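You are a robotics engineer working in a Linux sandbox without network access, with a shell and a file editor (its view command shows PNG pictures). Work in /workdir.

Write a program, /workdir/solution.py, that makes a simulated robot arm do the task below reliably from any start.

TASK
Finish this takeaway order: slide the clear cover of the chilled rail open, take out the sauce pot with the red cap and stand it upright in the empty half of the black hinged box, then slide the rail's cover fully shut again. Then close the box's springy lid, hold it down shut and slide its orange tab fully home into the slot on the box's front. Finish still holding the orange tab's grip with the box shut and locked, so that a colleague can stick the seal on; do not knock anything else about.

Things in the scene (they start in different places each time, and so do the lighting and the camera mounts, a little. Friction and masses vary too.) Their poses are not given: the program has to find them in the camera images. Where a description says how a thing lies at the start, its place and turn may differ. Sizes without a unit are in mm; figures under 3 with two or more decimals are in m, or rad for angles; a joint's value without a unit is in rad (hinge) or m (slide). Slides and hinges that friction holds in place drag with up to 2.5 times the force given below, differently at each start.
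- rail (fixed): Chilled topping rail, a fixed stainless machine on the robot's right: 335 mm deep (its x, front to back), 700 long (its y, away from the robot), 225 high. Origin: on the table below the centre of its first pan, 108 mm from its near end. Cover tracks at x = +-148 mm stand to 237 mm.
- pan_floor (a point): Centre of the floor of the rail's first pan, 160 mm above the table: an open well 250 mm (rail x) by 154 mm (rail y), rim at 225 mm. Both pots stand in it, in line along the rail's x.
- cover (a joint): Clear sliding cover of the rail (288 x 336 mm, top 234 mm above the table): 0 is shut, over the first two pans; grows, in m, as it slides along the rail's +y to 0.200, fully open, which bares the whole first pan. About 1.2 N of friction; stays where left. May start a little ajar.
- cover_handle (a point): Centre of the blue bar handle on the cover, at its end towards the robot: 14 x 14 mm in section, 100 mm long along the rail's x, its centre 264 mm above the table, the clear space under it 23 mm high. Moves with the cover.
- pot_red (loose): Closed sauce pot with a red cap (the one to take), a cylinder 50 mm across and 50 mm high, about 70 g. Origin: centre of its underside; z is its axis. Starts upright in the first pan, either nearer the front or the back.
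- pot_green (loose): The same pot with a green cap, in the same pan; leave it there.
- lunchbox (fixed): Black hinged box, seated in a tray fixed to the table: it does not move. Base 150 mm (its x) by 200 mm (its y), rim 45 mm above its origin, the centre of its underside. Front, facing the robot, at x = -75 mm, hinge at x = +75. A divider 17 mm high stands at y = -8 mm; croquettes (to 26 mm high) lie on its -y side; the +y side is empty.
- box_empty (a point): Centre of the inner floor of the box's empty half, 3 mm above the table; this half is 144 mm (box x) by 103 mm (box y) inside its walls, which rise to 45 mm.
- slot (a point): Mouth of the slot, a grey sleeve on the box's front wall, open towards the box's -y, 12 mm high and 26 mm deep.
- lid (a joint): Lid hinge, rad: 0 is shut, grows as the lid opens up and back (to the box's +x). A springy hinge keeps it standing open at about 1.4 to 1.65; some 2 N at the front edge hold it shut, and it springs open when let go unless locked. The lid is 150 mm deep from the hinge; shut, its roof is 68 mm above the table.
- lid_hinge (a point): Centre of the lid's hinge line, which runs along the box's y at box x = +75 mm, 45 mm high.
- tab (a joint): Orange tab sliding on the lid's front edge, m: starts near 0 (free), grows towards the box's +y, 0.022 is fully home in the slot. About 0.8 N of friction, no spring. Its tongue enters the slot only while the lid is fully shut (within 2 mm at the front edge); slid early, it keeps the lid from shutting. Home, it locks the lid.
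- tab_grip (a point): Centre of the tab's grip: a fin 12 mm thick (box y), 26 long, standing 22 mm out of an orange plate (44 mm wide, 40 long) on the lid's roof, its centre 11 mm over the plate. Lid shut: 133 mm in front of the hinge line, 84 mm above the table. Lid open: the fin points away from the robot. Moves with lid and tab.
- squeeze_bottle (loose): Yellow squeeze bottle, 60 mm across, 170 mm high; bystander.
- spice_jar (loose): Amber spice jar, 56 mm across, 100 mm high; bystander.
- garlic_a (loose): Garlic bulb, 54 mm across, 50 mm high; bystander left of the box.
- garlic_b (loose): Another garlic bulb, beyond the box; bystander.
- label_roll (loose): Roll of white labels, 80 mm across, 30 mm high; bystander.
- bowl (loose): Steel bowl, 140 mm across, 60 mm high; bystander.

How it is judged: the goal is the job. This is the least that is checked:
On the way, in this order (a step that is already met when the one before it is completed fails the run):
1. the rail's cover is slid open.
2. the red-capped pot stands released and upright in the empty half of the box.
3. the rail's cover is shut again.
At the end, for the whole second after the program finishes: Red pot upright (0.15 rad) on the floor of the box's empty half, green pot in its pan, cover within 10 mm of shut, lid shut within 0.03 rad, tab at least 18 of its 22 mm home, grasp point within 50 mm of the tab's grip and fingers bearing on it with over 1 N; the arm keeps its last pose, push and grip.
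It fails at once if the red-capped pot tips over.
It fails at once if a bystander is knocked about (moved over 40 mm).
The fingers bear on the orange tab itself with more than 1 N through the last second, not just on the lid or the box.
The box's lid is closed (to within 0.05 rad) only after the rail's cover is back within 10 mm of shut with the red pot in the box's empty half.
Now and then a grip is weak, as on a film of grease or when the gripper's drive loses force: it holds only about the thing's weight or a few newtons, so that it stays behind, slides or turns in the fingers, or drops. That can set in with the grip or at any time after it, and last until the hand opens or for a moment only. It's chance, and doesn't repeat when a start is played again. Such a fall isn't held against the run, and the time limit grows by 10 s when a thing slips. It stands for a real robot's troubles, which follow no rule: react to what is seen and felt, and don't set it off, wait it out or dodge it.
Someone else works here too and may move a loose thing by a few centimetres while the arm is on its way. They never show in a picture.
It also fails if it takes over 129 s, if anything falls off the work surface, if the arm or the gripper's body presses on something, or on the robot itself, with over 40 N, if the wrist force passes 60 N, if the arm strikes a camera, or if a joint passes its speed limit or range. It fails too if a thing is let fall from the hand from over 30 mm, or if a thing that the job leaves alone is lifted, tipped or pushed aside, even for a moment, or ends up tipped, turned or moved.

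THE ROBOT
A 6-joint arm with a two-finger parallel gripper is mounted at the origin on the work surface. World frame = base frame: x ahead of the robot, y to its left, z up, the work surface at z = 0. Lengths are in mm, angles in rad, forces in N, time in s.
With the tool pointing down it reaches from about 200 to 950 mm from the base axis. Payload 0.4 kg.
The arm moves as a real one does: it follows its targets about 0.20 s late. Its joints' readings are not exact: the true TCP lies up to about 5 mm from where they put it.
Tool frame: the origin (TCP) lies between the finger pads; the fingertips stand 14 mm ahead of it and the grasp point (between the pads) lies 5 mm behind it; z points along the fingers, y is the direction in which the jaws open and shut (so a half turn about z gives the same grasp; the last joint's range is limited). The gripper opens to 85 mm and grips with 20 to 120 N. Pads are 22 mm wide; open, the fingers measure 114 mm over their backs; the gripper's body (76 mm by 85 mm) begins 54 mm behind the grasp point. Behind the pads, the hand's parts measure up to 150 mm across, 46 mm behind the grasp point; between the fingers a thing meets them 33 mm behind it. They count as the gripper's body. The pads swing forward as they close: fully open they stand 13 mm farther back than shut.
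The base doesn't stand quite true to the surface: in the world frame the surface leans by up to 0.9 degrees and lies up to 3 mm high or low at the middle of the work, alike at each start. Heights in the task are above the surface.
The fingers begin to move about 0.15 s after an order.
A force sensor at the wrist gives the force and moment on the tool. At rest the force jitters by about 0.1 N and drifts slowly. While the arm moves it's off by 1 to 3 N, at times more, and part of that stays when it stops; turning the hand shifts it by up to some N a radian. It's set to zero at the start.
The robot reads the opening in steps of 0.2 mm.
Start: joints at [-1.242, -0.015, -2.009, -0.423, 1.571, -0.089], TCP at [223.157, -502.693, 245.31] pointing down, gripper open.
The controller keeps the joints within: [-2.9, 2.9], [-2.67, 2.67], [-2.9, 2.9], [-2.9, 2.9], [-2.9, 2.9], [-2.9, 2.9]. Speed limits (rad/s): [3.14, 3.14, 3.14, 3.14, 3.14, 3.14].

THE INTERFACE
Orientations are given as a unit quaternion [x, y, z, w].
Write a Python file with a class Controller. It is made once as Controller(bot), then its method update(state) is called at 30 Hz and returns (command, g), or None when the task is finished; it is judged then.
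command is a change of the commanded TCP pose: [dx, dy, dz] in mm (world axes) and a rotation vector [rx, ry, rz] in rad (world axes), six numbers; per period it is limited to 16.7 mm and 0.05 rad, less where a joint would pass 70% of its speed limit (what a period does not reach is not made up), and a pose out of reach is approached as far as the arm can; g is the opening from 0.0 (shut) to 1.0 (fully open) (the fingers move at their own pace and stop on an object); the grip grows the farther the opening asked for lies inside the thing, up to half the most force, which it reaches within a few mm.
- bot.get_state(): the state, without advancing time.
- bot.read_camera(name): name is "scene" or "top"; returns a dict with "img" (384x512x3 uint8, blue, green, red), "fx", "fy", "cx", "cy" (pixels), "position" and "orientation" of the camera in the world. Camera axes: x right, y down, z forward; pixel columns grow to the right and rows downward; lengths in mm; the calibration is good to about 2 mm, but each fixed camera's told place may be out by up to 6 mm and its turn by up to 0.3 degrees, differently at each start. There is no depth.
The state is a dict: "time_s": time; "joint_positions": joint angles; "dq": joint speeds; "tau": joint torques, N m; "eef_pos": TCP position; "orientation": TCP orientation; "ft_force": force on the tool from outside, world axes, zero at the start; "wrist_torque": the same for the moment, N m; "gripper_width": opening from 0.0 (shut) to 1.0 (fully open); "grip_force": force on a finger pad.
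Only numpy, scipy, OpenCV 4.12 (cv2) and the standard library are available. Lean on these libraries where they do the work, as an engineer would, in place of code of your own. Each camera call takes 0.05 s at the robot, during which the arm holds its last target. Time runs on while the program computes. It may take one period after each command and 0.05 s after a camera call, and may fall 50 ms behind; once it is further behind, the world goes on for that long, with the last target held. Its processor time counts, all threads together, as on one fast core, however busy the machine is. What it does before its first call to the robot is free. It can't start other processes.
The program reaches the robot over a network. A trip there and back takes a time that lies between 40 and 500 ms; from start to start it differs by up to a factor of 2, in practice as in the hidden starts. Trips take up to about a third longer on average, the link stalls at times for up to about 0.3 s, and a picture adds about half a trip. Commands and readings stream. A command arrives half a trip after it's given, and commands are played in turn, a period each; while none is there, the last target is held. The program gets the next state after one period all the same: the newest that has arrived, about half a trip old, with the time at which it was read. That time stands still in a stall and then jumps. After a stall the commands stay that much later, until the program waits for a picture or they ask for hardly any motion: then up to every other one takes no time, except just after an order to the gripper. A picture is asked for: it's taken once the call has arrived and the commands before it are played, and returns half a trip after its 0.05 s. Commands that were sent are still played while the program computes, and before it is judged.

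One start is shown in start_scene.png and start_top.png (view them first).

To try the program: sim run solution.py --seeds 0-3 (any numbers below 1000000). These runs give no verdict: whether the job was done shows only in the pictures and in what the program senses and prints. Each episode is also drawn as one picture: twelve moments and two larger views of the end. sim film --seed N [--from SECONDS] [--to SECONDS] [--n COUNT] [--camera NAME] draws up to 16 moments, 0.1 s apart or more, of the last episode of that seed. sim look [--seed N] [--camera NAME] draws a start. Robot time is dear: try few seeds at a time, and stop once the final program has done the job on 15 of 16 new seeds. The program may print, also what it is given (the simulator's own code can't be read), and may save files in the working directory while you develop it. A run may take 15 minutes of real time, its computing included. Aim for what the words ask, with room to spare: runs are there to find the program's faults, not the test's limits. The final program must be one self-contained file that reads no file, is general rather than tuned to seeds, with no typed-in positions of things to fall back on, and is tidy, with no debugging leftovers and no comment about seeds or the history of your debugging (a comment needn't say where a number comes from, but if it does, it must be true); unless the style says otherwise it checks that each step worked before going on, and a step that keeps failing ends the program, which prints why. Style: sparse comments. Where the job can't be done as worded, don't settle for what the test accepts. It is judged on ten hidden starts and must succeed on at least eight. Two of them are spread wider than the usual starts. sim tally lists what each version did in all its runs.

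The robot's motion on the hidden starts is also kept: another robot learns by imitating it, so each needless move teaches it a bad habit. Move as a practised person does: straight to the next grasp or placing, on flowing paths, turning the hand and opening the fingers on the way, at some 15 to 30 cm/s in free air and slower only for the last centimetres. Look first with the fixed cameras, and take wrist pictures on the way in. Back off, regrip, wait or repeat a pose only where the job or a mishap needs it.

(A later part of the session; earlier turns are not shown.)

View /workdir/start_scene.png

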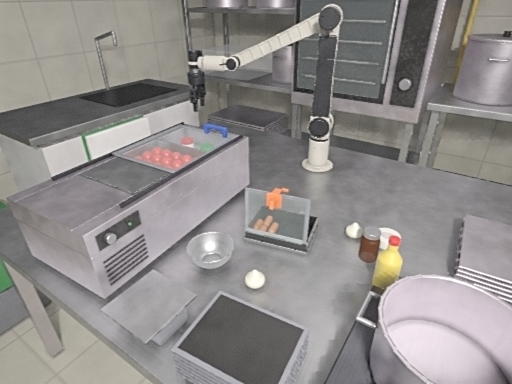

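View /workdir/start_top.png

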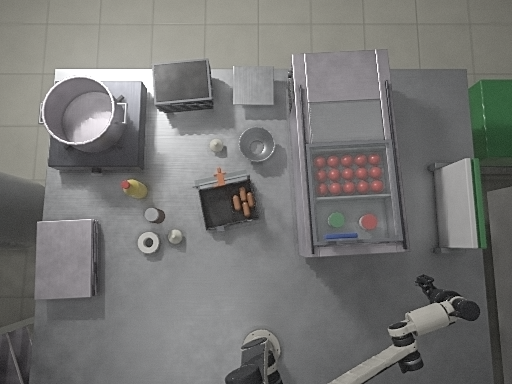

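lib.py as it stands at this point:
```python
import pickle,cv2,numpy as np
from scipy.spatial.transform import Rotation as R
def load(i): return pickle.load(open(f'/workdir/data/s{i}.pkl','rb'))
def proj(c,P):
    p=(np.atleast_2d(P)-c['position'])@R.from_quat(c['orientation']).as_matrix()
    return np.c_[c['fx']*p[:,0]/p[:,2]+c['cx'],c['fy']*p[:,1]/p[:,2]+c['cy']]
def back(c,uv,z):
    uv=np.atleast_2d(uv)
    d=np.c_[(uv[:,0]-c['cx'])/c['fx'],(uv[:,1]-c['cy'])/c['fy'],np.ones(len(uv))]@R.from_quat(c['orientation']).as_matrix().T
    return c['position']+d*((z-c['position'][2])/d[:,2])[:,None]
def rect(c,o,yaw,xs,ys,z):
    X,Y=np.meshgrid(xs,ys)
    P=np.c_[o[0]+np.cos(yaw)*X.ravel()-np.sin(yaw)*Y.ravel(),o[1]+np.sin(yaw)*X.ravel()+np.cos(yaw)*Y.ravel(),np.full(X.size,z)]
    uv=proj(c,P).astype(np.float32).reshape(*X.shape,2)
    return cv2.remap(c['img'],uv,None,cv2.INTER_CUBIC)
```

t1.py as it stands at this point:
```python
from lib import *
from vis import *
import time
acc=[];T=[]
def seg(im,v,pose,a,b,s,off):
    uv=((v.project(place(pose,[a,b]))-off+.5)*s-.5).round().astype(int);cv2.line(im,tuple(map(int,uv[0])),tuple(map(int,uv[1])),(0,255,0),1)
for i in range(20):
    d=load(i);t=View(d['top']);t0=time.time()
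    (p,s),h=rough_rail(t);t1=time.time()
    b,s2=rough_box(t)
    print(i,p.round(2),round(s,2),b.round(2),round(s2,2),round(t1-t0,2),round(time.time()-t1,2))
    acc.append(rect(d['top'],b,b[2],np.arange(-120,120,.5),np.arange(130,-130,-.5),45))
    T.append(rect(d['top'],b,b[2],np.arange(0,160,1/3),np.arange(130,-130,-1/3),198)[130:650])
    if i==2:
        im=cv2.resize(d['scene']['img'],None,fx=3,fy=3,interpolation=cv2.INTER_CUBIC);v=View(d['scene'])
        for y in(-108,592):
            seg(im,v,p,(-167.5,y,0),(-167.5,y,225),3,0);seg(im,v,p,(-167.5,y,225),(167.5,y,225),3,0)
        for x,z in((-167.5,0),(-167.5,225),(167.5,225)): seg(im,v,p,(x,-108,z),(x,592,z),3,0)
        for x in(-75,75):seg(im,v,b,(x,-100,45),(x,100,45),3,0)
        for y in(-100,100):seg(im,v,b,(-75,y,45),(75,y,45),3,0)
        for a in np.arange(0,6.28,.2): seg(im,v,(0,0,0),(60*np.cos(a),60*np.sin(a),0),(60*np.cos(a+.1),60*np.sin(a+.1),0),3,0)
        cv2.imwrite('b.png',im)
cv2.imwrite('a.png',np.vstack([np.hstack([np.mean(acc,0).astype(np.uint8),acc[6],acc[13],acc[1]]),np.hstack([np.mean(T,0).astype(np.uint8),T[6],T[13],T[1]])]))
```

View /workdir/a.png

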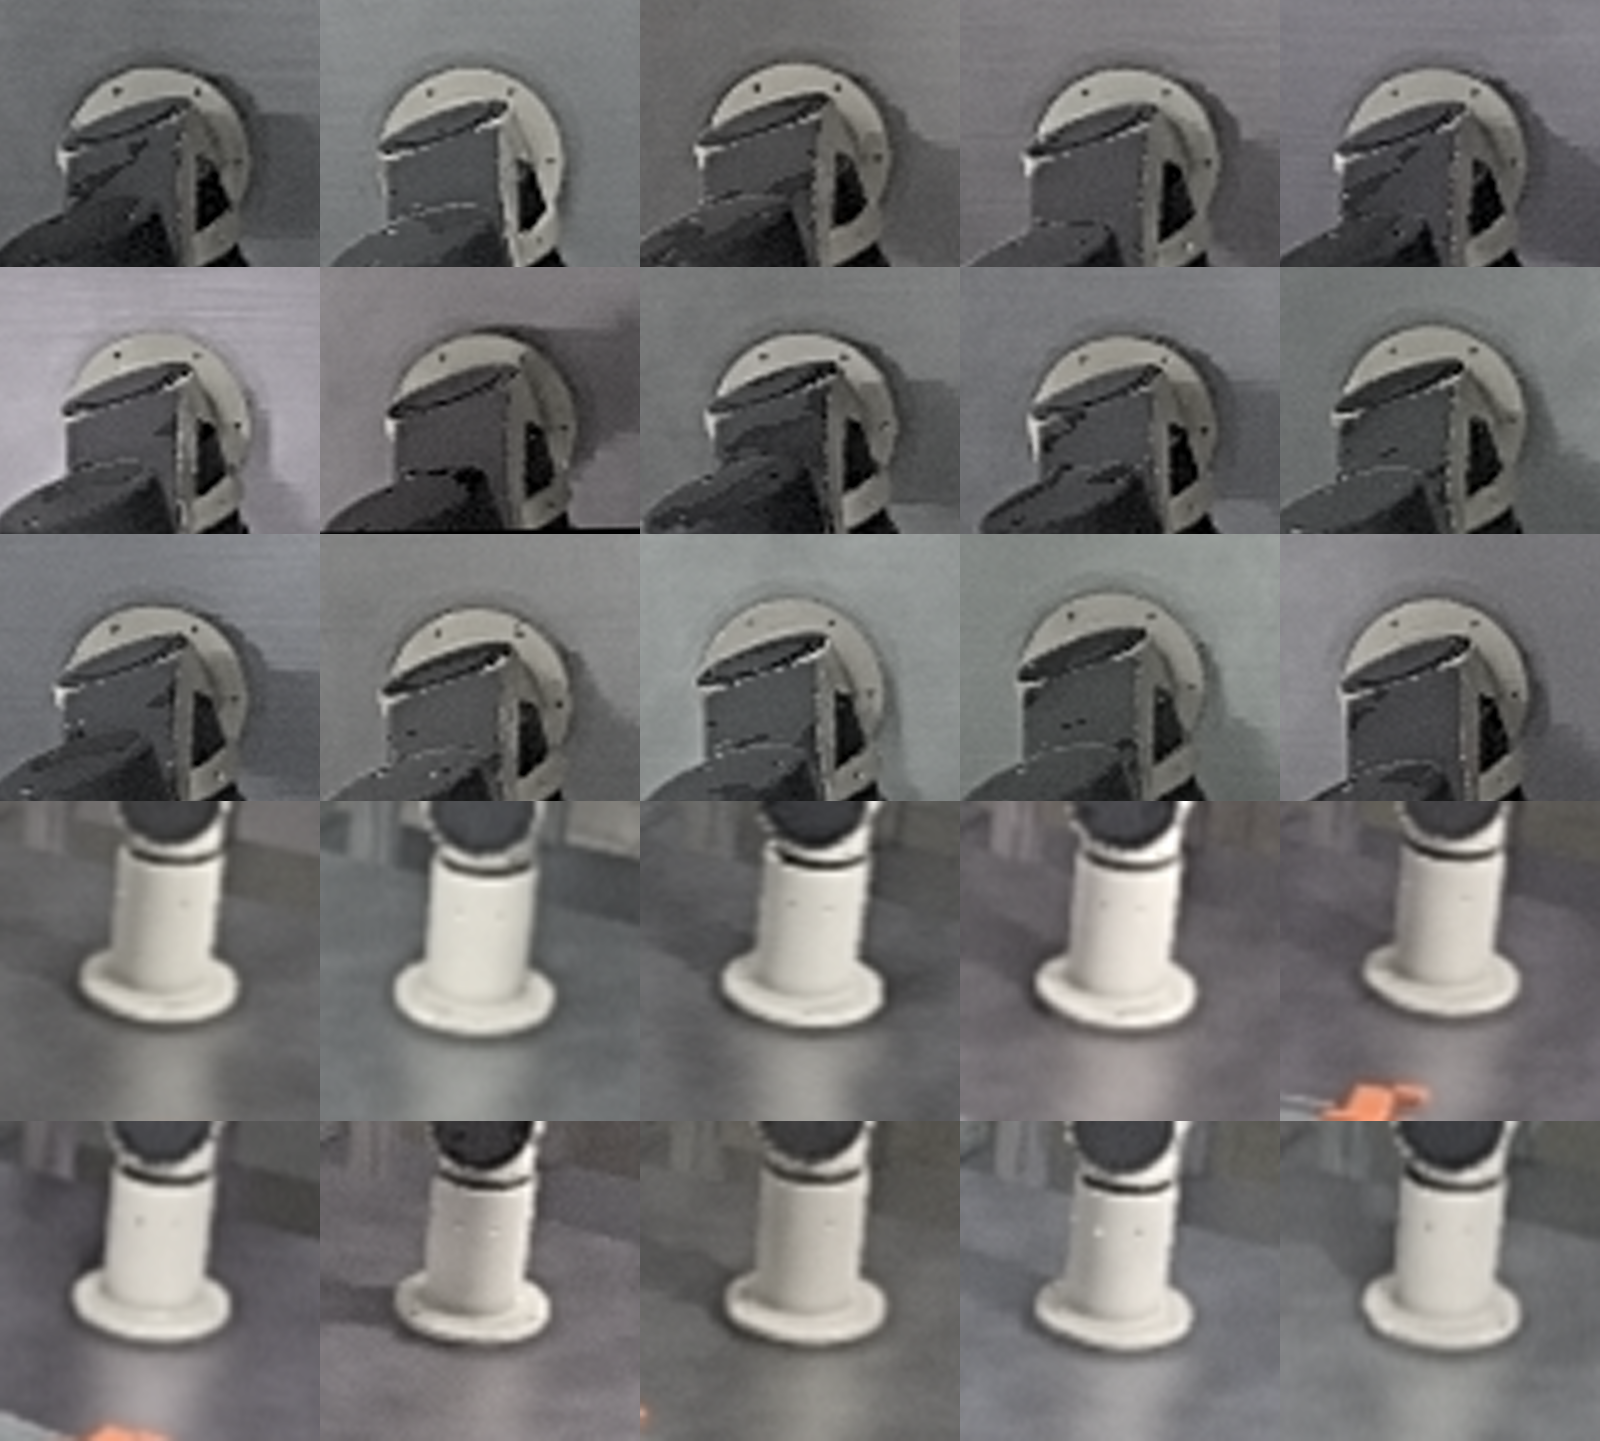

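```bash
cd /workdir; cat > part_vis.py <<'E'
import cv2
import numpy as np
from scipy.optimize import least_squares
from scipy.spatial.transform import Rotation

cv2.setNumThreads(1)

DT = 1 / 30
UP = np.array([0.0, 0.0, 1.0])

HANDLE_X, HANDLE_SHUT, HANDLE_Z, COVER_TRAVEL = -60.0, -63.0, 264.0, 200.0
PAN_HALF, PAN_FLOOR = np.array([125.0, 77.0]), 160.0
POT_SIZE = 50.0
HINGE = np.array([75.0, 0.0, 45.0])
TAB_TRAVEL = 22.0
FOOT_RADIUS, FOOT_TOP = 70.0, 10.0


class Failure(Exception):
    pass


def rot_z(a):
    c, s = np.cos(a), np.sin(a)
    return np.array([[c, -s, 0], [s, c, 0], [0, 0, 1.0]])


def unit(v):
    return v / np.linalg.norm(v)


class Frame:
    """A frame that lies on the table."""

    def __init__(self, x, y, yaw):
        self.origin, self.yaw, self.axes = np.array([x, y, 0.0]), yaw, rot_z(yaw)

    def world(self, p):
        return np.asarray(p, float) @ self.axes.T + self.origin

    def local(self, p):
        return (p - self.origin) @ self.axes

    def moved(self, dx, dy, turn=0.0):
        return Frame(*self.world([dx, dy, 0])[:2], self.yaw + turn)


class View:
    """One picture, with the camera's geometry."""

    def __init__(self, shot, shift=0.0):
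        img = shot["img"].astype(np.float32)
        steel = np.median(img[100:300:4, 100:400:4].reshape(-1, 3), 0)
        self.img = img * (steel.mean() / steel)
        self.grey = cv2.GaussianBlur(cv2.cvtColor(self.img, cv2.COLOR_BGR2GRAY), (0, 0), 0.6)
        self.focal = np.array([shot["fx"], shot["fy"]])
        self.centre = np.array([shot["cx"], shot["cy"]])
        self.pos = np.asarray(shot["position"], float) + shift
        self.rot = Rotation.from_quat(shot["orientation"]).as_matrix()

    def project(self, p):
        q = (p - self.pos) @ self.rot
        return q[..., :2] / q[..., 2:] * self.focal + self.centre

    def ray(self, uv):
        return self.rot @ np.append((uv - self.centre) / self.focal, 1)

    def at_height(self, uv, z):
        d = self.ray(uv)
        return self.pos + d * (z - self.pos[2]) / d[2]

    def sample(self, layer, p):
        uv = self.project(p).astype(np.float32)
        return cv2.remap(layer, uv, None, cv2.INTER_CUBIC, borderMode=cv2.BORDER_REPLICATE)

    def tint(self, name):
        b, g, r = cv2.split(self.img + 8)
        if name == "blue":
            return (b - np.maximum(g, r)) / b
        if name == "green":
            return (g - np.maximum(b, r)) / g
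        if name == "red":
            return (r - g - 2 * np.maximum(g - b, 0)) / r
        return np.minimum(r - g, 2.5 * (g - b)) / r

    def blobs(self, name, level, least, most):
        """Centres and areas, in pixels, of the patches of one colour."""
        _, _, stats, centres = cv2.connectedComponentsWithStats(np.uint8(self.tint(name) > level))
        return [(c, a) for c, a in zip(centres[1:], stats[1:, cv2.CC_STAT_AREA]) if least <= a <= most]


def edge(a, b, normal, count):
    """Rows of x, y and normal along a straight edge."""
    return np.c_[np.linspace(a, b, count), np.tile(normal, (count, 1))]


def beside(edges, offset):
    return edges[:, :2] + offset * edges[:, 2:]


def sweep(view, guesses, span, z, bright, dark, cell=3.0):
    """The frame near one of the guesses in which the bright points outshine the dark ones most."""
    points = np.vstack([bright, dark])
    weights = np.r_[np.full(len(bright), 1 / len(bright)), np.full(len(dark), -1 / len(dark))]
    low = points.min(0)
    index = np.round((points - low) / cell).astype(int)
    kernel = np.zeros(index.max(0)[::-1] + 1, np.float32)
    np.add.at(kernel, (index[:, 1], index[:, 0]), weights)
    margin = np.ceil(np.array(span) / cell).astype(int)
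    size = kernel.shape[::-1] + 2 * margin
    cells = np.float32([[0, 0], [1, 0], [1, 1], [0, 1]] * size)
    corners = np.c_[low + (cells - margin) * cell, np.full(4, z)]
    layer = np.log(view.grey + 15)
    found = []
    for guess in guesses:
        warp = cv2.getPerspectiveTransform(np.float32(view.project(guess.world(corners))), cells)
        flat = cv2.warpPerspective(layer, warp, tuple(size), borderMode=cv2.BORDER_REPLICATE)
        _, score, _, at = cv2.minMaxLoc(cv2.matchTemplate(flat, kernel, cv2.TM_CCORR))
        found.append((score, guess.moved(*(at - margin) * cell)))
    return max(found, key=lambda f: f[0])


def refine(view, frame, groups, turns=True):
    """Fit a frame to groups of (edges, height, kind). Along its normal an edge is a
    step up in brightness (1), a step down (-1), either (0) or a dark line (2)."""
    offsets = np.arange(-7, 7.1, 0.25)
    for _ in range(2):
        rows, gaps = [], []
        for edges, z, kind in groups:
            normal = edges[:, 2:]
            along = normal[:, ::-1] * [1, -1]

            def profile(shift):
                xy = edges[:, None, :2] + normal[:, None] * (offsets + shift)[:, None]
                return sum(view.sample(view.grey, frame.world(np.dstack(
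                    [xy + side * along[:, None], np.full(xy.shape[:2], z)]))) for side in (-4, 0, 4))

            if kind == 2:
                response = profile(6) + profile(-6) - 2 * profile(0)
            else:
                response = profile(2) - profile(-2)
                response = kind * response if kind else abs(response)
            gaps.append(offsets[response.argmax(1)])
            lever = edges[:, 0] * normal[:, 1] - edges[:, 1] * normal[:, 0]
            rows.append(np.c_[normal, lever * turns / 100])
        rows, gaps = np.vstack(rows), np.concatenate(gaps)
        fit = least_squares(lambda p: rows @ p - gaps, np.zeros(3), lambda p: rows.copy(), loss="cauchy")
        frame = frame.moved(fit.x[0], fit.x[1], fit.x[2] * turns / 100)
    return frame


def camera_shift(top):
    """The correction to the camera's place that puts the robot's foot at the origin."""
    angle = np.linspace(-1.9, 0.95, 40)
    normal = np.c_[np.cos(angle), np.sin(angle)]
    rim = np.c_[FOOT_RADIUS * normal, normal]
    _, foot = sweep(top, [Frame(0, 0, 0)], (14, 14), FOOT_TOP, beside(rim, -4), beside(rim, 4), 1.5)
    return -refine(top, foot, [(rim, FOOT_TOP, -1)], turns=False).origin


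def find_handle(top):
    spots = [(top.at_height(c, HANDLE_Z + 2), a) for c, a in top.blobs("blue", 0.25, 40, 400)]
    spots = [s for s in spots if np.hypot(*s[0][:2]) < 1000]
    return max(spots, key=lambda s: s[1])[0] if spots else None


def find_rail(top, handle):
    tracks = np.vstack([edge((x, -90), (x, 465), (1, 0), 40) for x in (-148, 148)])
    tips = np.vstack([edge((x - 2, 475), (x + 2, 475), (0, 1), 3) for x in (-148, 148)])
    ends = np.vstack([edge((-150, y), (150, y), (0, 1), 14) for y in (-108, 592)])
    bright = np.vstack([beside(tracks, 9), beside(tracks, -9), beside(tips, 5), beside(tips, 11)])
    dark = np.vstack([beside(tracks, 0), beside(tips, -5), beside(tips, -11)])
    guesses = [Frame(*handle[:2], yaw).moved(-HANDLE_X, -HANDLE_SHUT - 22)
               for yaw in np.arange(-0.42, 0.42, 0.02) - np.pi / 2]
    score, rail = sweep(top, guesses, (9, 39), 233, bright, dark)
    if score < 0.12:
        raise Failure("the rail is not to be seen")
    return refine(top, rail, [(tracks, 233, 2), (tips, 235, 1), (ends, 225, 0)])


def find_box(top):
    rim = np.vstack([edge((-75, -92), (-75, 92), (-1, 0), 24), edge((-67, 100), (58, 100), (0, 1), 18),
                     edge((-67, -100), (58, -100), (0, -1), 18)])
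    food = [top.at_height(c, 20) for c, _ in top.blobs("orange", 0.14, 220, 1100)]
    guesses = [Frame(*p[:2], yaw).moved(0, 52) for p in food if np.hypot(*p[:2]) < 950
               for yaw in np.arange(-0.8, 0.8, 0.04)]
    score, box = sweep(top, guesses, (30, 30), 45, beside(rim, 5), beside(rim, -4)) if guesses else (0, None)
    if score < 0.15:
        raise Failure("the box is not to be seen")
    return refine(top, box, [(rim, 45, 1)])


def on_lid(angle, ahead, y, over):
    """Box coordinates of a point that, with the lid shut, lies ahead of and over the hinge."""
    c, s = np.cos(angle), np.sin(angle)
    return HINGE + [over * s - ahead * c, y, ahead * s + over * c]


def find_tab(top, box):
    """The open lid's angle and the box y of its tab."""
    x, y = np.meshgrid(np.arange(15.0, 165), np.arange(-28.0, 65))
    seen = top.sample(top.tint("orange"), box.world(np.dstack([x, y, np.full_like(x, 196)])))
    count, labels, stats, _ = cv2.connectedComponentsWithStats(np.uint8(seen > 0.5 * np.percentile(seen, 97)))
    if count < 2 or seen.max() < 0.14:
        raise Failure("the tab is not to be seen")
    tab = labels == 1 + stats[1:, cv2.CC_STAT_AREA].argmax()
    middle = x[tab].mean()
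    apron = tab & (abs(x - middle + 1) < 9)
    angle = np.pi / 2 + np.arcsin((middle - HINGE[0] - 13) / 153)
    return angle, y[apron].mean()
E
cat > t1.py <<'E'
from lib import *
from part_vis import *
import time
acc=[];T=[]
for i in range(20):
    d=load(i);t0=time.process_time();t=View(d['top'])
    sh=camera_shift(t);t.pos+=sh
    h=find_handle(t);r=find_rail(t,h);b=find_box(t);a,y=find_tab(t,b);t1=time.process_time()-t0
    cr=[b.local(t.at_height(c,20)) for c,a_ in t.blobs('orange',.14,220,1100)];cr=min(cr,key=np.linalg.norm)
    print(i,sh[:2].round(1),r.local(h)[:2].round(1),round(a,2),round(y,1),cr[:2].round(1),round(t1,2))
    d['top']['position']=t.pos
    acc.append(rect(d['top'],b.origin,b.yaw,np.arange(-120,120,.75),np.arange(130,-130,-.75),45))
    T.append(rect(d['top'],(0,0),-np.pi/2,np.arange(-120,120,.75),np.arange(130,-130,-.75),10))
acc[18]=np.mean(acc,0).astype(np.uint8);acc[19]=np.mean(T,0).astype(np.uint8)
cv2.imwrite('a.png',np.vstack([np.hstack(acc[i*5:i*5+5]) for i in range(4)]))
E
python t1.py
```

View /workdir/a.png

```text
0 [ 0.8 -3.3] [-64.2 -49.2] 1.47 8.4 [  4.9 -54.7] 0.69
1 [ 1.2 -8.3] [-62.4 -52.9] 1.38 2.3 [ -3.4 -55.7] 0.6
2 [-2.4 -3.5] [-59.  -45.6] 1.49 4.3 [ -0.6 -56.5] 0.6
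3 [1.7 3.4] [-58.2 -47. ] 1.56 6.6 [  0.4 -57.9] 0.57
4 [ 1.6 -5.6] [-62.4 -35.1] 1.44 4.7 [ -2.7 -56.6] 0.6
5 [-0.1 -4.2] [-62.5 -51.9] 1.54 4.0 [ -1. -56.] 0.59
6 [0.8 1.6] [-64.5 -60.4] 1.58 5.3 [ -1.8 -56.9] 0.65
7 [-0.   1.9] [-60.7 -41.8] 1.56 9.3 [  4.9 -58.7] 0.63
8 [2.3 1.5] [-63.1 -47.9] 1.53 3.9 [ -3.4 -57.4] 0.63
9 [-5.1 -6.7] [-63.2 -43.5] 1.47 4.3 [ -1.7 -56.4] 0.59
10 [ 4.1 -5.2] [-60.  -42.7] 1.4 3.9 [ -3.6 -55.6] 0.58
11 [ 6.6 -2.7] [-62.  -48.7] 1.58 -4.0 [ -2.  -62.7] 0.63
12 [-0.8 -8.4] [-61.1 -52.9] 1.55 2.7 [ -0.7 -57.2] 0.62
13 [-5.4 -8.1] [-62.4 -62.4] 1.6 4.5 [  1.4 -57.8] 0.86
14 [-0.7 -5. ] [-63.7 -35.8] 1.6 0.6 [ -0.5 -58.3] 0.57
15 [ 0.8 -1.2] [-61.5 -59.4] 1.51 4.0 [  1.7 -57. ] 0.58
16 [4.9 2.8] [-61.4 -62.2] 1.48 3.3 [ -0.7 -57. ] 0.63
17 [ 8.2 -6.5] [-62.7 -45. ] 1.42 4.5 [  2.6 -56.9] 0.66
18 [-2.9 -5.1] [-64.3 -43.5] 1.53 4.9 [ -0.7 -55.2] 0.76
19 [-5.3 -6.4] [-62.6 -49.7] 1.54 2.8 [ -1.  -57.3] 0.73
```

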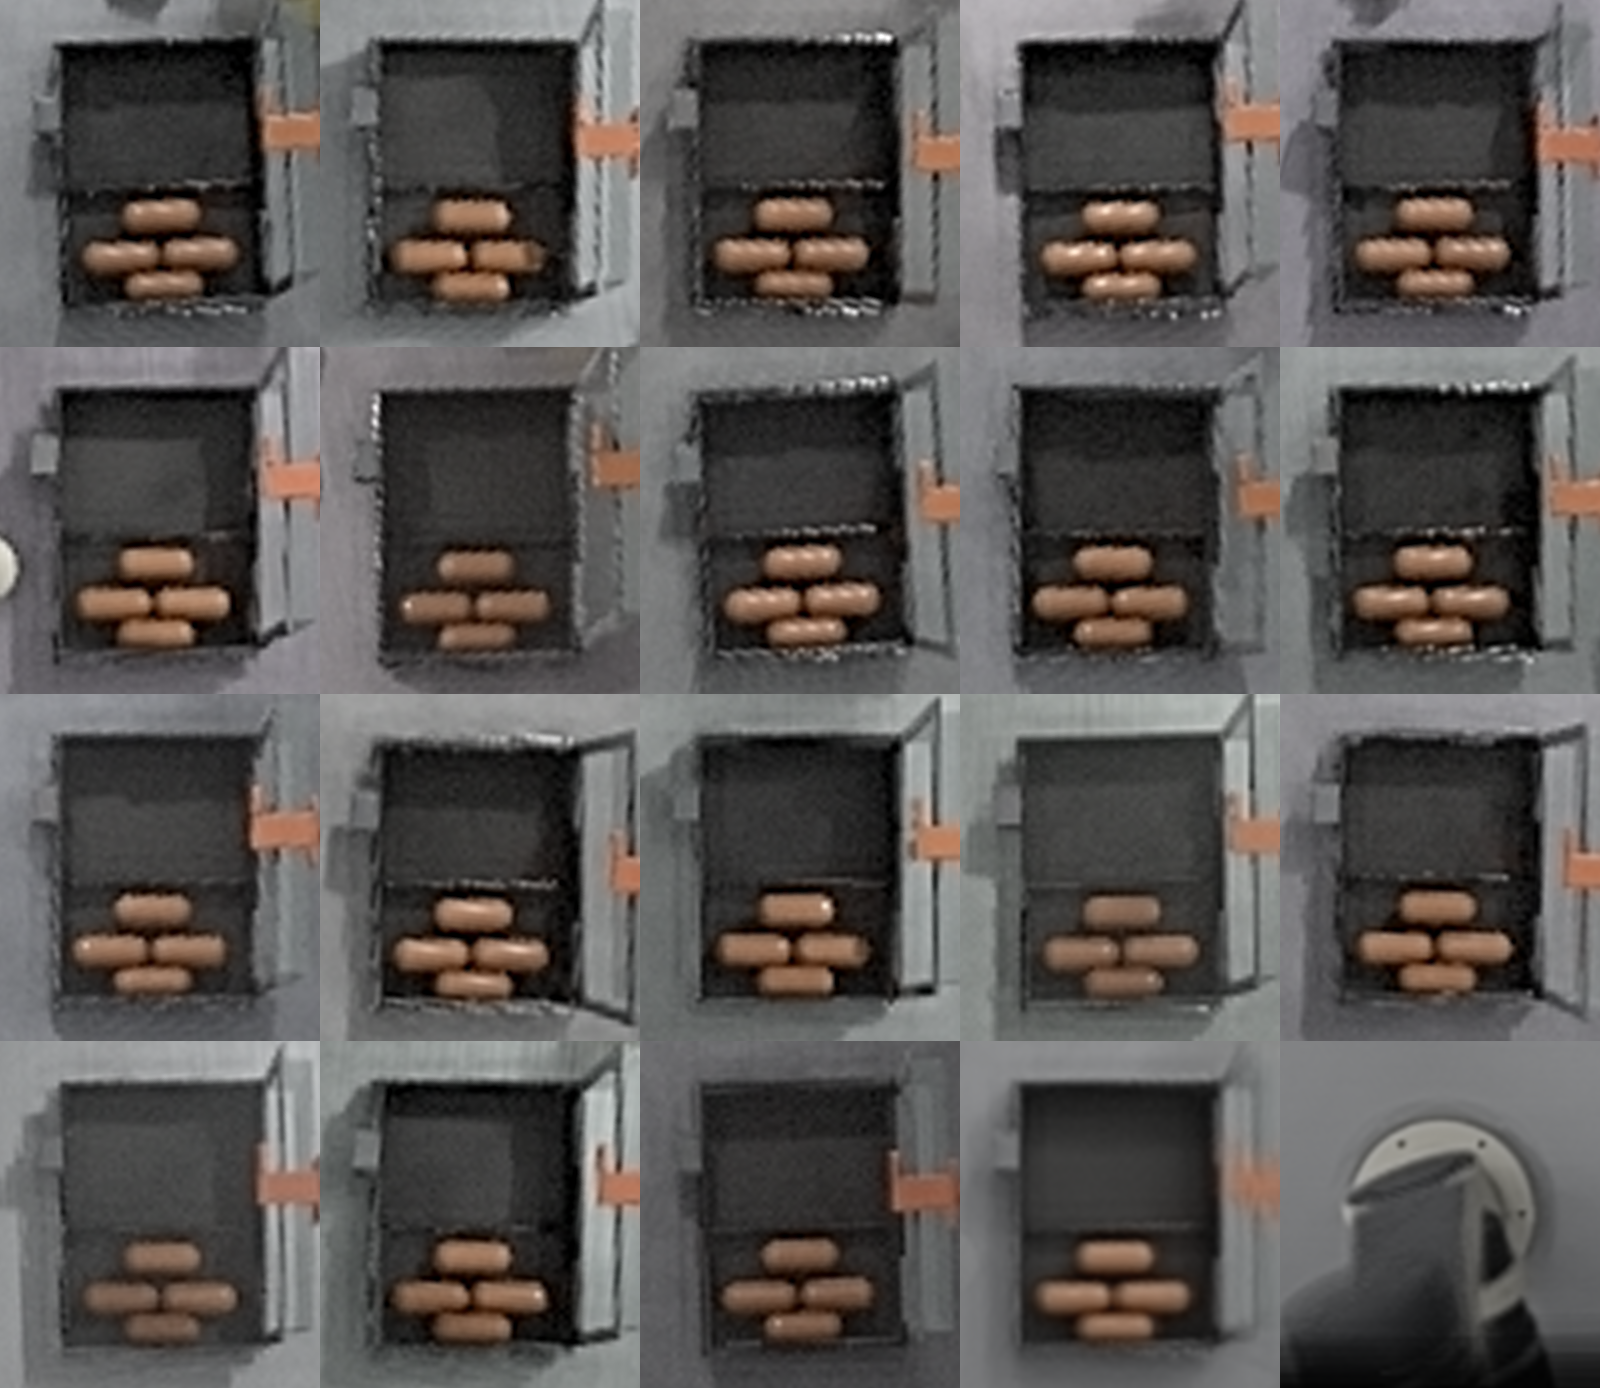

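```bash
cd /workdir; cat > t2.py <<'E'
from lib import *
from part_vis import *
import part_vis as pv
V=[]
for i in range(20):
    t=View(load(i)['top']);t.pos+=camera_shift(t);V.append((t,find_box(t)))
def croq(t,b):
    x,y=np.meshgrid(np.arange(-70,70.),np.arange(-105,-10.))
    w=t.sample(t.img[...,2]-t.img[...,0],b.world(np.dstack([x,y,0*x+16])))
    m=cv2.moments(np.uint8(w>.45*np.percentile(w,90)))
    return m['m10']/m['m00']-70,m['m01']/m['m00']-105,.5*np.arctan2(2*m['mu11'],m['mu20']-m['mu02'])
rim = np.vstack([edge((-75, -92), (-75, 92), (-1, 0), 24), edge((-67, 100), (58, 100), (0, 1), 18),edge((-67, -100), (58, -100), (0, -1), 18)])
rim2=np.vstack([rim,edge((73,-90),(73,-15),(1,0),10),edge((73,50),(73,92),(1,0),6)])
for name in ['raw','open2','open3','open3log','cross','clip','clipcross']:
  for rn,r in(('3',rim),('4',rim2)):
    o=[]
    for t,b in V:
        g=cv2.cvtColor(t.img,cv2.COLOR_BGR2GRAY)
        if name=='open2': g=cv2.dilate(cv2.erode(g,np.ones((2,2)),anchor=(0,0)),np.ones((2,2)),anchor=(1,1))
        if name.startswith('open3'): g=cv2.morphologyEx(g,cv2.MORPH_OPEN,np.ones((3,3)))
        if 'cross' in name: g=cv2.morphologyEx(g,cv2.MORPH_OPEN,cv2.getStructuringElement(cv2.MORPH_CROSS,(3,3)))
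        if 'clip' in name:
            ins=np.median(t.sample(g,b.world(np.dstack([*np.meshgrid(np.arange(-60,60.,5),np.arange(0,90.,5)),np.zeros((18,24))]))))
            g=np.clip(g,ins,ins*1.6)
        if name.endswith('log'): g=np.log(g+15)
        t.grey=cv2.GaussianBlur(g,(0,0),.6)
        b2=refine(t,b,[(r,45,1)]);b2=refine(t,b2,[(r,45,1)])
        o.append([find_tab(t,b2)[1],*croq(t,b2)])
    o=np.array(o);print(name,rn,o.mean(0).round(3),o.std(0).round(3),np.ptp(o,axis=0).round(3))
E
python t2.py
```

```text
raw 3 [ 4.1400e+00 -2.5700e-01 -5.7168e+01  3.5000e-02] [2.35  2.557 1.434 0.022] [11.206  9.497  5.509  0.091]
raw 4 [ 3.8830e+00 -7.5100e-01 -5.7381e+01  3.3000e-02] [2.469 2.248 1.88  0.018] [12.881  8.898  8.209  0.068]
open2 3 [ 4.1860e+00  8.1700e-01 -5.7023e+01  3.4000e-02] [3.241 3.131 1.625 0.027] [17.02  11.472  6.971  0.126]
open2 4 [ 4.2520e+00 -5.0600e-01 -5.7004e+01  3.4000e-02] [2.84  2.577 1.532 0.023] [15.523 10.501  6.468  0.1  ]
open3 3 [ 4.680e+00  1.623e+00 -5.686e+01  3.900e-02] [3.481 3.376 1.819 0.033] [16.219 11.001  8.402  0.137]
open3 4 [ 4.3060e+00 -3.2900e-01 -5.6963e+01  3.4000e-02] [2.648 2.523 1.628 0.022] [13.779  9.945  6.43   0.104]
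open3log 3 [ 5.9260e+00  7.3900e-01 -5.5931e+01  4.3000e-02] [3.309 2.981 2.318 0.029] [14.979 10.085 10.97   0.094]
open3log 4 [ 4.9190e+00  1.2000e-01 -5.6231e+01  3.3000e-02] [2.748 2.189 2.59  0.019] [12.425  7.641  9.712  0.071]
cross 3 [ 4.3180e+00  1.9330e+00 -5.6931e+01  3.5000e-02] [3.257 3.278 1.942 0.033] [15.642 10.388  8.294  0.137]
cross 4 [ 4.3180e+00 -2.7400e-01 -5.6906e+01  3.4000e-02] [2.521 2.398 1.61  0.021] [12.239  9.558  6.343  0.103]
clip 3 [ 4.3890e+00  1.0030e+00 -5.6777e+01  3.4000e-02] [2.56  3.443 1.881 0.018] [13.271 13.324  8.884  0.078]
clip 4 [ 4.4890e+00 -1.1100e-01 -5.6678e+01  3.3000e-02] [3.03  2.068 1.916 0.018] [17.626  7.948  9.056  0.07 ]
clipcross 3 [ 5.3940e+00  3.0760e+00 -5.6005e+01  3.5000e-02] [2.288 3.528 0.798 0.018] [11.051 13.921  3.233  0.074]
clipcross 4 [ 5.3120e+00  4.7800e-01 -5.5851e+01  3.2000e-02] [2.071 1.852 0.898 0.018] [9.521 7.163 3.605 0.074]
```

```bash
cd /workdir; cat > t2b.py <<'E'
exec(open('t2.py').read().split("for name in")[0])
import time
def square(t,b,layer,which):
    x,y=np.meshgrid(np.arange(-96,150.,2),np.arange(-116,117.,2));g=np.dstack([x,y,0*x+45])
    turns=np.arange(-.08,.081,.008);sc=[]
    for a in turns:
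        f=t.sample(layer,b.moved(0,0,a).world(g))
        s1=np.sum(np.diff(f[10:-10].mean(0))**2);s2=np.sum(np.diff(f[:,12:80].mean(1))**2)
        sc.append(which[0]*s1+which[1]*s2)
    k=np.clip(np.argmax(sc),2,len(sc)-3);c=np.polyfit(turns[k-2:k+3],sc[k-2:k+3],2)
    return -c[1]/2/c[0]
for name in('lin','log'):
  A=[]
  for w in((1,0),(0,1),(1,.5)):
    o=[];aa=[]
    for t,b in V:
        a=square(t,b,t.grey if name=='lin' else np.log(t.grey+15),w);aa.append(a)
        b2=refine(t,b.moved(0,0,a),[(rim2,45,1)],turns=False)
        o.append([find_tab(t,b2)[1],*croq(t,b2)])
    A.append(aa)
    o=np.array(o);print(name,w,o.mean(0).round(3),o.std(0).round(3),np.ptp(o,axis=0).round(3))
  print(np.round(A,3))
print(o.round(2))
E
python t2b.py
```

```text
lin (1, 0) [ 3.1250e+00 -1.3550e+00 -5.7636e+01  2.7000e-02] [2.248 1.453 2.349 0.014] [9.802 5.757 8.409 0.045]
lin (0, 1) [ 3.3330e+00 -1.0650e+00 -5.7566e+01  2.9000e-02] [1.903 1.503 2.43  0.014] [8.286 5.68  8.905 0.055]
lin (1, 0.5) [ 3.2490e+00 -1.2450e+00 -5.7579e+01  2.8000e-02] [2.105 1.438 2.33  0.014] [8.914 5.532 8.259 0.05 ]
[[ 0.042 -0.012  0.01   0.009  0.012  0.     0.005  0.063 -0.    -0.
   0.001 -0.    -0.     0.02  -0.004  0.002 -0.011  0.039 -0.016 -0.   ]
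 [ 0.035 -0.005 -0.007  0.014  0.006  0.004  0.019  0.044 -0.001 -0.01
  -0.    -0.018 -0.005  0.028 -0.008  0.005 -0.001  0.033 -0.005 -0.006]
 [ 0.039 -0.01   0.003  0.011  0.01   0.002  0.008  0.057 -0.    -0.004
   0.    -0.005 -0.001  0.022 -0.005  0.002 -0.009  0.036 -0.014 -0.002]]
log (1, 0) [ 3.300e+00 -1.283e+00 -5.744e+01  2.700e-02] [1.639 1.486 1.911 0.014] [6.79  5.972 8.335 0.044]
log (0, 1) [ 3.4680e+00 -1.1310e+00 -5.7409e+01  2.9000e-02] [1.783 1.505 2.093 0.015] [8.473 5.783 8.769 0.06 ]
log (1, 0.5) [ 3.236e+00 -1.243e+00 -5.758e+01  2.800e-02] [2.041 1.522 2.377 0.013] [8.58  6.026 8.466 0.048]
[[ 0.046 -0.007  0.01   0.012  0.012  0.001  0.008  0.064 -0.001  0.
   0.004 -0.002 -0.001  0.014 -0.008  0.001 -0.007  0.04  -0.016 -0.   ]
 [ 0.033 -0.007 -0.002  0.011  0.006  0.004  0.018  0.047  0.    -0.008
  -0.002 -0.017 -0.006  0.027 -0.01   0.004  0.002  0.033 -0.005 -0.004]
 [ 0.04  -0.007  0.004  0.012  0.009  0.002  0.011  0.057 -0.001 -0.003
   0.002 -0.008 -0.002  0.019 -0.008  0.002 -0.005  0.036 -0.011 -0.002]]
[[ 5.380e+00  8.100e-01 -5.591e+01  6.000e-02]
 [ 2.650e+00 -3.650e+00 -5.626e+01  4.000e-02]
 [ 4.070e+00 -2.330e+00 -5.724e+01  4.000e-02]
 [ 5.310e+00  5.400e-01 -5.610e+01  2.000e-02]
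 [ 4.110e+00 -2.820e+00 -5.563e+01  3.000e-02]
 [ 3.810e+00 -1.670e+00 -5.560e+01  4.000e-02]
 [ 5.090e+00 -2.290e+00 -5.586e+01  4.000e-02]
 [-2.600e-01 -1.800e-01 -6.386e+01  1.000e-02]
 [ 4.050e+00 -2.430e+00 -5.783e+01  1.000e-02]
 [ 4.740e+00 -8.500e-01 -5.723e+01  3.000e-02]
 [ 3.960e+00 -2.920e+00 -5.563e+01  2.000e-02]
 [-2.940e+00 -2.430e+00 -6.406e+01  2.000e-02]
 [ 2.730e+00 -1.390e+00 -5.790e+01  5.000e-02]
 [ 3.430e+00  7.000e-01 -5.705e+01  2.000e-02]
 [ 1.260e+00 -5.800e-01 -5.963e+01  3.000e-02]
 [ 3.880e+00  2.380e+00 -5.667e+01  1.000e-02]
 [ 3.670e+00 -2.330e+00 -5.653e+01  2.000e-02]
 [ 1.120e+00 -4.400e-01 -5.801e+01  2.000e-02]
 [ 5.640e+00 -2.480e+00 -5.604e+01  3.000e-02]
 [ 3.030e+00 -5.100e-01 -5.856e+01  3.000e-02]]
```

```bash
cd /workdir; python - <<'E'
s=open('part_vis.py').read()
s=s.replace('''def refine(view, frame, groups, turns=True):''','''def refine(view, layer, frame, groups, turns=True):''').replace('view.sample(view.grey, frame.world','view.sample(layer, frame.world')
s=s.replace('refine(top, foot','refine(top, top.grey, foot').replace('refine(top, rail','refine(top, top.grey, rail')
s=s.replace('''    return refine(top, box, [(rim, 45, 1)])
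''','''    box = square_up(top, box)
    # Glints on the rim would pull its edges inwards, so only the darkest shades are used.
    matt = cv2.morphologyEx(cv2.cvtColor(top.img, cv2.COLOR_BGR2GRAY), cv2.MORPH_OPEN,
                            cv2.getStructuringElement(cv2.MORPH_CROSS, (3, 3)))
    floor = np.median(top.sample(matt, box.world(grid((-60, 60), (0, 90), 5, 0))))
    shades = cv2.GaussianBlur(np.clip(matt, floor, 1.6 * floor), (0, 0), 0.6)
    back = np.vstack([edge((73, -90), (73, -15), (1, 0), 10), edge((73, 50), (73, 92), (1, 0), 6)])
    return refine(top, shades, box, [(np.vstack([rim, back]), 45, 1)], turns=False)
''')
s=s.replace('''def find_box(top):''','''def square_up(top, box):
    """Turn the frame until the lines of the box and its lid run along its axes."""
    points, layer = grid((-96, 150), (-116, 117), 2, 45), np.log(top.grey + 15)
    turns, sharpness = np.arange(-0.096, 0.1, 0.008), []
    for turn in turns:
        flat = top.sample(layer, box.moved(0, 0, turn).world(points))
        sharpness.append(np.sum(np.diff(flat[10:-10].mean(0)) ** 2) + np.sum(np.diff(flat[:, 12:80].mean(1)) ** 2))
    weights = np.maximum(np.array(sharpness) - 0.85 * max(sharpness), 0)
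    return box.moved(0, 0, np.average(turns, weights=weights))


def find_box(top):''')
s=s.replace('''def edge(a, b''','''def grid(xs, ys, step, z):
    x, y = np.meshgrid(np.arange(*xs, step), np.arange(*ys, step))
    return np.dstack([x, y, np.full(x.shape, z)]).astype(float)


def edge(a, b''')
open('part_vis.py','w').write(s)
E
python t1.py
cat > part_ctl.py <<'E'


def find_cap(top, colour, frame, half, z):
    spots = [frame.local(top.at_height(c, z)) for c, _ in top.blobs(colour, 0.17, 60, 330)]
    spots = [p for p in spots if np.all(abs(p[:2]) < half)]
    return frame.world(spots[0]) if spots else None


def pointing_down(yaw):
    """The hand upright, with its jaws moving along the heading yaw."""
    return Rotation.from_rotvec(UP * (yaw + np.pi / 2)) * Rotation.from_rotvec([np.pi, 0, 0])


def plan(points, speeds, blend, v_start, v_end, accel=700.0):
    """Positions, one a period, along a polyline with rounded corners, and their
    progress counted in legs. Each leg has its own top speed."""
    points = np.array(points, float)
    lengths = np.maximum(np.linalg.norm(np.diff(points, axis=0), axis=1), 1e-6)
    marks = np.r_[0, np.cumsum(lengths)]
    s = np.linspace(0, marks[-1], max(int(marks[-1] * 2), 8))
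    path = np.column_stack([np.interp(s, marks, axis) for axis in points.T])
    for i in range(1, len(points) - 1):
        r = min(blend, lengths[i - 1] * (0.5 if i > 1 else 0.8), lengths[i] * (0.5 if i < len(points) - 2 else 0.8))
        near = abs(s - marks[i]) < r
        bend = (points[i + 1] - points[i]) / lengths[i] - (points[i] - points[i - 1]) / lengths[i - 1]
        path[near] += np.outer((r - abs(s[near] - marks[i])) ** 2 / (4 * r), bend)
    legs = np.interp(s, marks, np.arange(len(points)))
    steps = np.maximum(np.linalg.norm(np.diff(path, axis=0), axis=1), 1e-9)
    heading = np.diff(path, axis=0) / steps[:, None]
    curvature = np.linalg.norm(np.diff(heading, axis=0), axis=1) / steps[1:]
    limit = np.broadcast_to(speeds, len(lengths))[np.minimum(legs.astype(int), len(lengths) - 1)] ** 2.0
    limit[1:-1] = np.minimum(limit[1:-1], 1.5 * accel / (curvature + 1e-9))
    limit[0], limit[-1] = v_start ** 2, v_end ** 2
    gain = 2 * accel * np.r_[0, np.cumsum(steps)]
    limit = np.minimum(np.minimum.accumulate(limit - gain) + gain,
                       np.minimum.accumulate((limit + gain)[::-1])[::-1] - gain)
    v = np.sqrt(np.maximum(limit, 1e-9))
    times = np.r_[0, np.cumsum(2 * steps / (v[:-1] + v[1:]))]
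    ticks = np.linspace(0, times[-1], int(np.ceil(times[-1] / DT)) + 1)[1:]
    return np.column_stack([np.interp(ticks, times, axis) for axis in path.T]), np.interp(ticks, times, legs)


class Controller:
    def __init__(self, bot):
        self.bot = bot
        self.state = bot.get_state()
        self.pos = np.array(self.state["eef_pos"], float)
        self.rot = Rotation.from_quat(self.state["orientation"])
        self.gap = 85.0
        self.speed = 0.0
        self.shift = np.zeros(3)
        self.script = self.run()

    def update(self, state):
        self.state = state
        try:
            return next(self.script, None)
        except Failure as why:
            print("Stopped:", why)
            return None

    def look(self, name="top"):
        return View(self.bot.read_camera(name), self.shift if name == "top" else 0.0)

    def step(self, pos=None, rot=None):
        pos = self.pos if pos is None else pos
        rot = self.rot if rot is None else rot
        command = np.r_[pos - self.pos, (rot * self.rot.inv()).as_rotvec()]
        self.pos, self.rot, self.speed = pos, rot, np.linalg.norm(command[:3]) / DT
        return command, float(np.clip(self.gap / 85, 0, 1))

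    def hold(self, seconds):
        for _ in range(round(seconds / DT)):
            yield self.step()

    def move(self, points, speeds=250.0, blend=40.0, v_end=0.0, rot=None, turn=None, gap=None):
        path, legs = plan([self.pos, *points], speeds, blend, self.speed, v_end)
        first, swing = self.rot, np.zeros(3) if rot is None else (rot * self.rot.inv()).as_rotvec()
        start, stop = np.searchsorted(legs, turn or (0, len(points)))
        for i, (p, leg) in enumerate(zip(path, legs)):
            share = np.clip((i + 1 - start) / max(min(stop, len(path)) - start, 1), 0, 1)
            share = share * share * (3 - 2 * share)
            if gap and leg >= gap[0]:
                self.gap = gap[1]
            yield self.step(p, Rotation.from_rotvec(swing * share) * first)

    def feel(self, direction, reach, speed, limit):
        base, origin = np.array(self.state["ft_force"]), self.pos
        while (self.pos - origin) @ direction < reach:
            if (base - self.state["ft_force"]) @ direction > limit:
                print('felt', (self.pos - origin) @ direction, (self.state['eef_pos'] - origin) @ direction)
                return True
            yield self.step(self.pos + direction * speed * DT)
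        return False

    def run(self):
        top = self.look()
        self.shift = camera_shift(top)
        top.pos += self.shift
        handle = find_handle(top)
        rail, box = find_rail(top, handle), find_box(top)
        angle, tab = find_tab(top, box)
        pot = find_cap(top, "red", rail, PAN_HALF, 210)
        print(self.shift, rail.origin, rail.yaw, box.origin, box.yaw, angle, tab, rail.local(pot), rail.local(handle))
        along = rail.axes[:, 1]
        bar = lambda y, dz=0: rail.world([HANDLE_X, y, HANDLE_Z + 2 + dz])
        y0 = rail.local(handle)[1]
        grip = pointing_down(rail.yaw + np.pi / 2)
        self.tag = 'handle'
        self.gap = 45
        yield from self.move([np.r_[self.pos[:2] + 0.15 * (bar(y0) - self.pos)[:2], 310], bar(y0, 50), bar(y0 + 2)], [250, 250, 120], rot=grip, turn=(0, 2))
        self.gap = 13
        yield from self.hold(1.0)
        self.look(); self.look('scene')
        self.tag = 'slide'
        yield from self.move([bar(HANDLE_SHUT + 190)], 150, v_end=8)
        self.tag = 'feel'
        yield from self.feel(along, 25, 8, 6)
        yield from self.hold(0.8)
        print(rail.local(self.state['eef_pos']), self.state['ft_force'])
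        self.tag = 'release'
        self.gap = 45
        yield from self.hold(0.5)
        self.look(); self.look('scene')
        self.tag = 'topot'
        jaws = pointing_down(rail.yaw + np.pi)
        yield from self.move([self.pos + 45 * UP, pot + 100 * UP, pot + 60 * UP], 150, rot=jaws, turn=(0.7, 3), gap=(1, 76))
        yield from self.hold(0.4)
        top = self.look(); self.look('scene')
        self.tag = 'down'
        yield from self.move([pot - 14 * UP], 80)
        self.gap = 44
        self.tag = 'grip'
        yield from self.hold(1.2)
        self.tag = 'carry'
        spot = box.world([-12, 43, 3 + 36])
        yield from self.move([np.r_[pot[:2], 320], rail.world([-230, rail.local(spot)[1] * 0.5, 320]), spot + 150 * UP, spot + 8 * UP], [200, 250, 250, 120], v_end=8,
                             rot=pointing_down(box.yaw + np.pi / 2), turn=(1, 3))
        self.tag = 'feel'
        yield from self.feel(-UP, 20, 8, 5)
        yield from self.hold(0.8)
        print(box.local(self.state['eef_pos']), self.state['ft_force'])
        self.look(); self.look('scene')
        self.gap = 62
        self.tag = 'release'
        yield from self.hold(0.6)
        self.tag = 'back'
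        yo = HANDLE_SHUT + 200
        yield from self.move([spot + 170 * UP, rail.world([-220, yo * 0.7, 315]), bar(yo, 50), bar(yo - 2)], [250, 250, 250, 120], rot=grip, turn=(1, 3), gap=(1, 45))
        self.gap = 13
        yield from self.hold(0.8)
        top = self.look(); self.look('scene')
        self.tag = 'slide'
        yield from self.move([bar(HANDLE_SHUT + 10)], 150, v_end=8)
        self.tag = 'feel'
        yield from self.feel(-along, 25, 8, 6)
        yield from self.hold(0.8)
        print(rail.local(self.state['eef_pos']), self.state['ft_force'])
        self.gap = 32
        self.tag = 'release'
        yield from self.hold(0.5)
        top = self.look(); self.look('scene')
        print(find_tab(top, box), find_cap(top, 'red', box, 100, 53) is not None and box.local(find_cap(top, 'red', box, 100, 53)))
        self.tag = 'tolid'

        def pusher(a, y, lift=0.0):
            return box.world(on_lid(a, 133 - 6 * np.sin(a), y, 28 + lift) + [11 * min(1, a / 0.5), 0, 13])
        behind = pusher(angle, tab + 2, 12)
        arc = [pusher(a, tab + 2 - 4 * (1 - a / angle)) for a in np.linspace(angle - 0.1, 0.06, 16)]
        yield from self.move([self.pos + 45 * UP, behind + 110 * UP, behind], [200, 250, 120], rot=pointing_down(box.yaw + np.pi / 2), turn=(1, 2))
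        self.look(); self.look('scene')
        self.tag = 'arc'
        yield from self.move(arc, 120, v_end=8)
        self.tag = 'feel'
        yield from self.feel(-UP, 20, 8, 5)
        yield from self.hold(0.8)
        print(box.local(self.state['eef_pos']), self.state['ft_force'])
        self.look(); self.look('scene')
        self.tag = 'tab'
        self.gap = 10
        yield from self.move([self.pos + 12 * box.axes[:, 1]], 25, v_end=8)
        yield from self.feel(box.axes[:, 1], 25, 8, 6)
        yield from self.hold(0.8)
        print(box.local(self.state['eef_pos']), self.state['ft_force'])
        self.look(); self.look('scene')
E
cat > part_log.py <<'E'

import pickle, time
_Base = Controller
class _Bot:
    def __init__(s, bot, owner): s.bot, s.o = bot, owner
    def get_state(s): return s.bot.get_state()
    def read_camera(s, n):
        d = s.bot.read_camera(n); s.o.pics.append((n, len(s.o.log), d)); return d
class Controller(_Base):
    def __init__(s, bot):
        s.log, s.pics, s.tag = [], [], ''
        s.fn = '/workdir/logs/%d.pkl' % time.time_ns(); print('LOG', s.fn)
        np.set_printoptions(precision=2, suppress=True)
        super().__init__(_Bot(bot, s))
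    def save(s):
        pickle.dump((s.log, s.pics), open(s.fn, 'wb'))
    def update(s, st):
        try: r = super().update(st)
        except Exception:
            s.save(); raise
        names = []; g = s.script
        while g is not None and hasattr(g, 'gi_yieldfrom'):
            names.append(g.gi_code.co_name); g = g.gi_yieldfrom
        s.log.append((dict(st), s.pos.copy(), s.gap, s.tag or '/'.join(names[1:])))
        if r is None or abs(np.array(st['ft_force'])).max() > 35 or len(s.log) % 300 == 0: s.save()
        return r
E
mkdir -p logs
cat > go.sh <<'E'
#!/bin/bash
cd /workdir; cat ${SRC:-part_vis.py part_ctl.py} part_log.py $EXTRA > dev.py
sim run dev.py --seeds $1 > run.log; python - <<'P'
import re,os
t=open('run.log').read()
for b in re.split(r'(?m)^(?=seed \d+)',t):
    m=re.match(r'seed (\d+).*?LOG (\S+)',b,re.S)
    if m and os.path.exists(m[2]): os.rename(m[2],f'logs/s{m[1]}.pkl')
P
grep -v LOG run.log
E
chmod +x go.sh; ./go.sh 0
```

```text
0 [ 0.8 -3.3] [-64.2 -49.2] 1.46 6.3 [  1.  -54.3] 0.76
1 [ 1.2 -8.3] [-62.4 -52.9] 1.4 3.1 [ -0.6 -55.3] 0.68
2 [-2.4 -3.5] [-59.  -45.6] 1.5 5.4 [  0.6 -55.1] 0.73
3 [1.7 3.4] [-58.2 -47. ] 1.56 5.3 [ -0.4 -58. ] 0.68
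4 [ 1.6 -5.6] [-62.4 -35.1] 1.45 4.7 [ -1.3 -56.1] 0.65
5 [-0.1 -4.2] [-62.5 -51.9] 1.56 3.5 [  1.7 -56.2] 0.62
6 [0.8 1.6] [-64.5 -60.4] 1.58 5.3 [ -2.8 -55.7] 0.85
7 [-0.   1.9] [-60.7 -41.8] 1.55 8.9 [ -0.5 -54.5] 0.74
8 [2.3 1.5] [-63.1 -47.9] 1.54 5.1 [ -2.4 -56.4] 0.64
9 [-5.1 -6.7] [-63.2 -43.5] 1.48 5.4 [  0.6 -55.6] 0.89
10 [ 4.1 -5.2] [-60.  -42.7] 1.42 4.3 [ -0.2 -55.2] 0.77
11 [ 6.6 -2.7] [-62.  -48.7] 1.59 3.8 [ -0.5 -55.9] 0.66
12 [-0.8 -8.4] [-61.1 -52.9] 1.55 3.5 [ -0.4 -56.7] 0.77
13 [-5.4 -8.1] [-62.4 -62.4] 1.6 5.3 [  0.2 -55.1] 0.66
14 [-0.7 -5. ] [-63.7 -35.8] 1.61 2.9 [  1.4 -56.9] 0.66
15 [ 0.8 -1.2] [-61.5 -59.4] 1.51 4.8 [  1.1 -56. ] 0.89
16 [4.9 2.8] [-61.4 -62.2] 1.48 4.5 [ -1.1 -56.1] 0.84
17 [ 8.2 -6.5] [-62.7 -45. ] 1.41 2.2 [ -0.4 -57.1] 0.9
18 [-2.9 -5.1] [-64.3 -43.5] 1.53 6.0 [  0.6 -54.7] 0.75
19 [-5.3 -6.4] [-62.6 -49.7] 1.55 4.7 [ -0.2 -55.7] 0.86
seed 0: ran (51.02 s, 0.13 s of it while the program computed)
  peaks (forces smoothed over 0.04 s; joint_speed as a share of its limit): {'wrist_N': 55.16, 'joint_speed': 0.56}
  printed:
    [ 0.82 -3.3  -0.  ] [ 390.21 -369.09    0.  ] -1.6530814215344463 [491.6  227.93   0.  ] 0.20391997886094437 1.461739117014992 6.256410256410256 [ 54.54   8.27 210.  ] [-64.18 -49.16 266.  ]
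    felt 4.533333333332631 3.2662053009577674
    [-59.98 131.08 281.11] [-35.87  23.67  35.61]
    felt 11.999999999999957 4.421513267190619
    [-9.66 41.6  42.53] [-7.3  -8.1  23.88]
    felt 23.46666666666801 6.673974731233799
    [-59.46 -64.69 279.32] [ 9.15  0.9  12.88]
    (np.float64(1.4634146616170542), np.float64(6.24)) [-9.65 38.58 53.  ]
    [-54.92   2.49  78.05] [-18.66  -9.18  23.87]
    felt 15.199999999999438 5.640221796696719
    [-55.37  22.83  77.76] [-25.69 -21.03  36.57]
seed 0 drawn, picture: /workdir/pics/film_21_0.png
1 run
```

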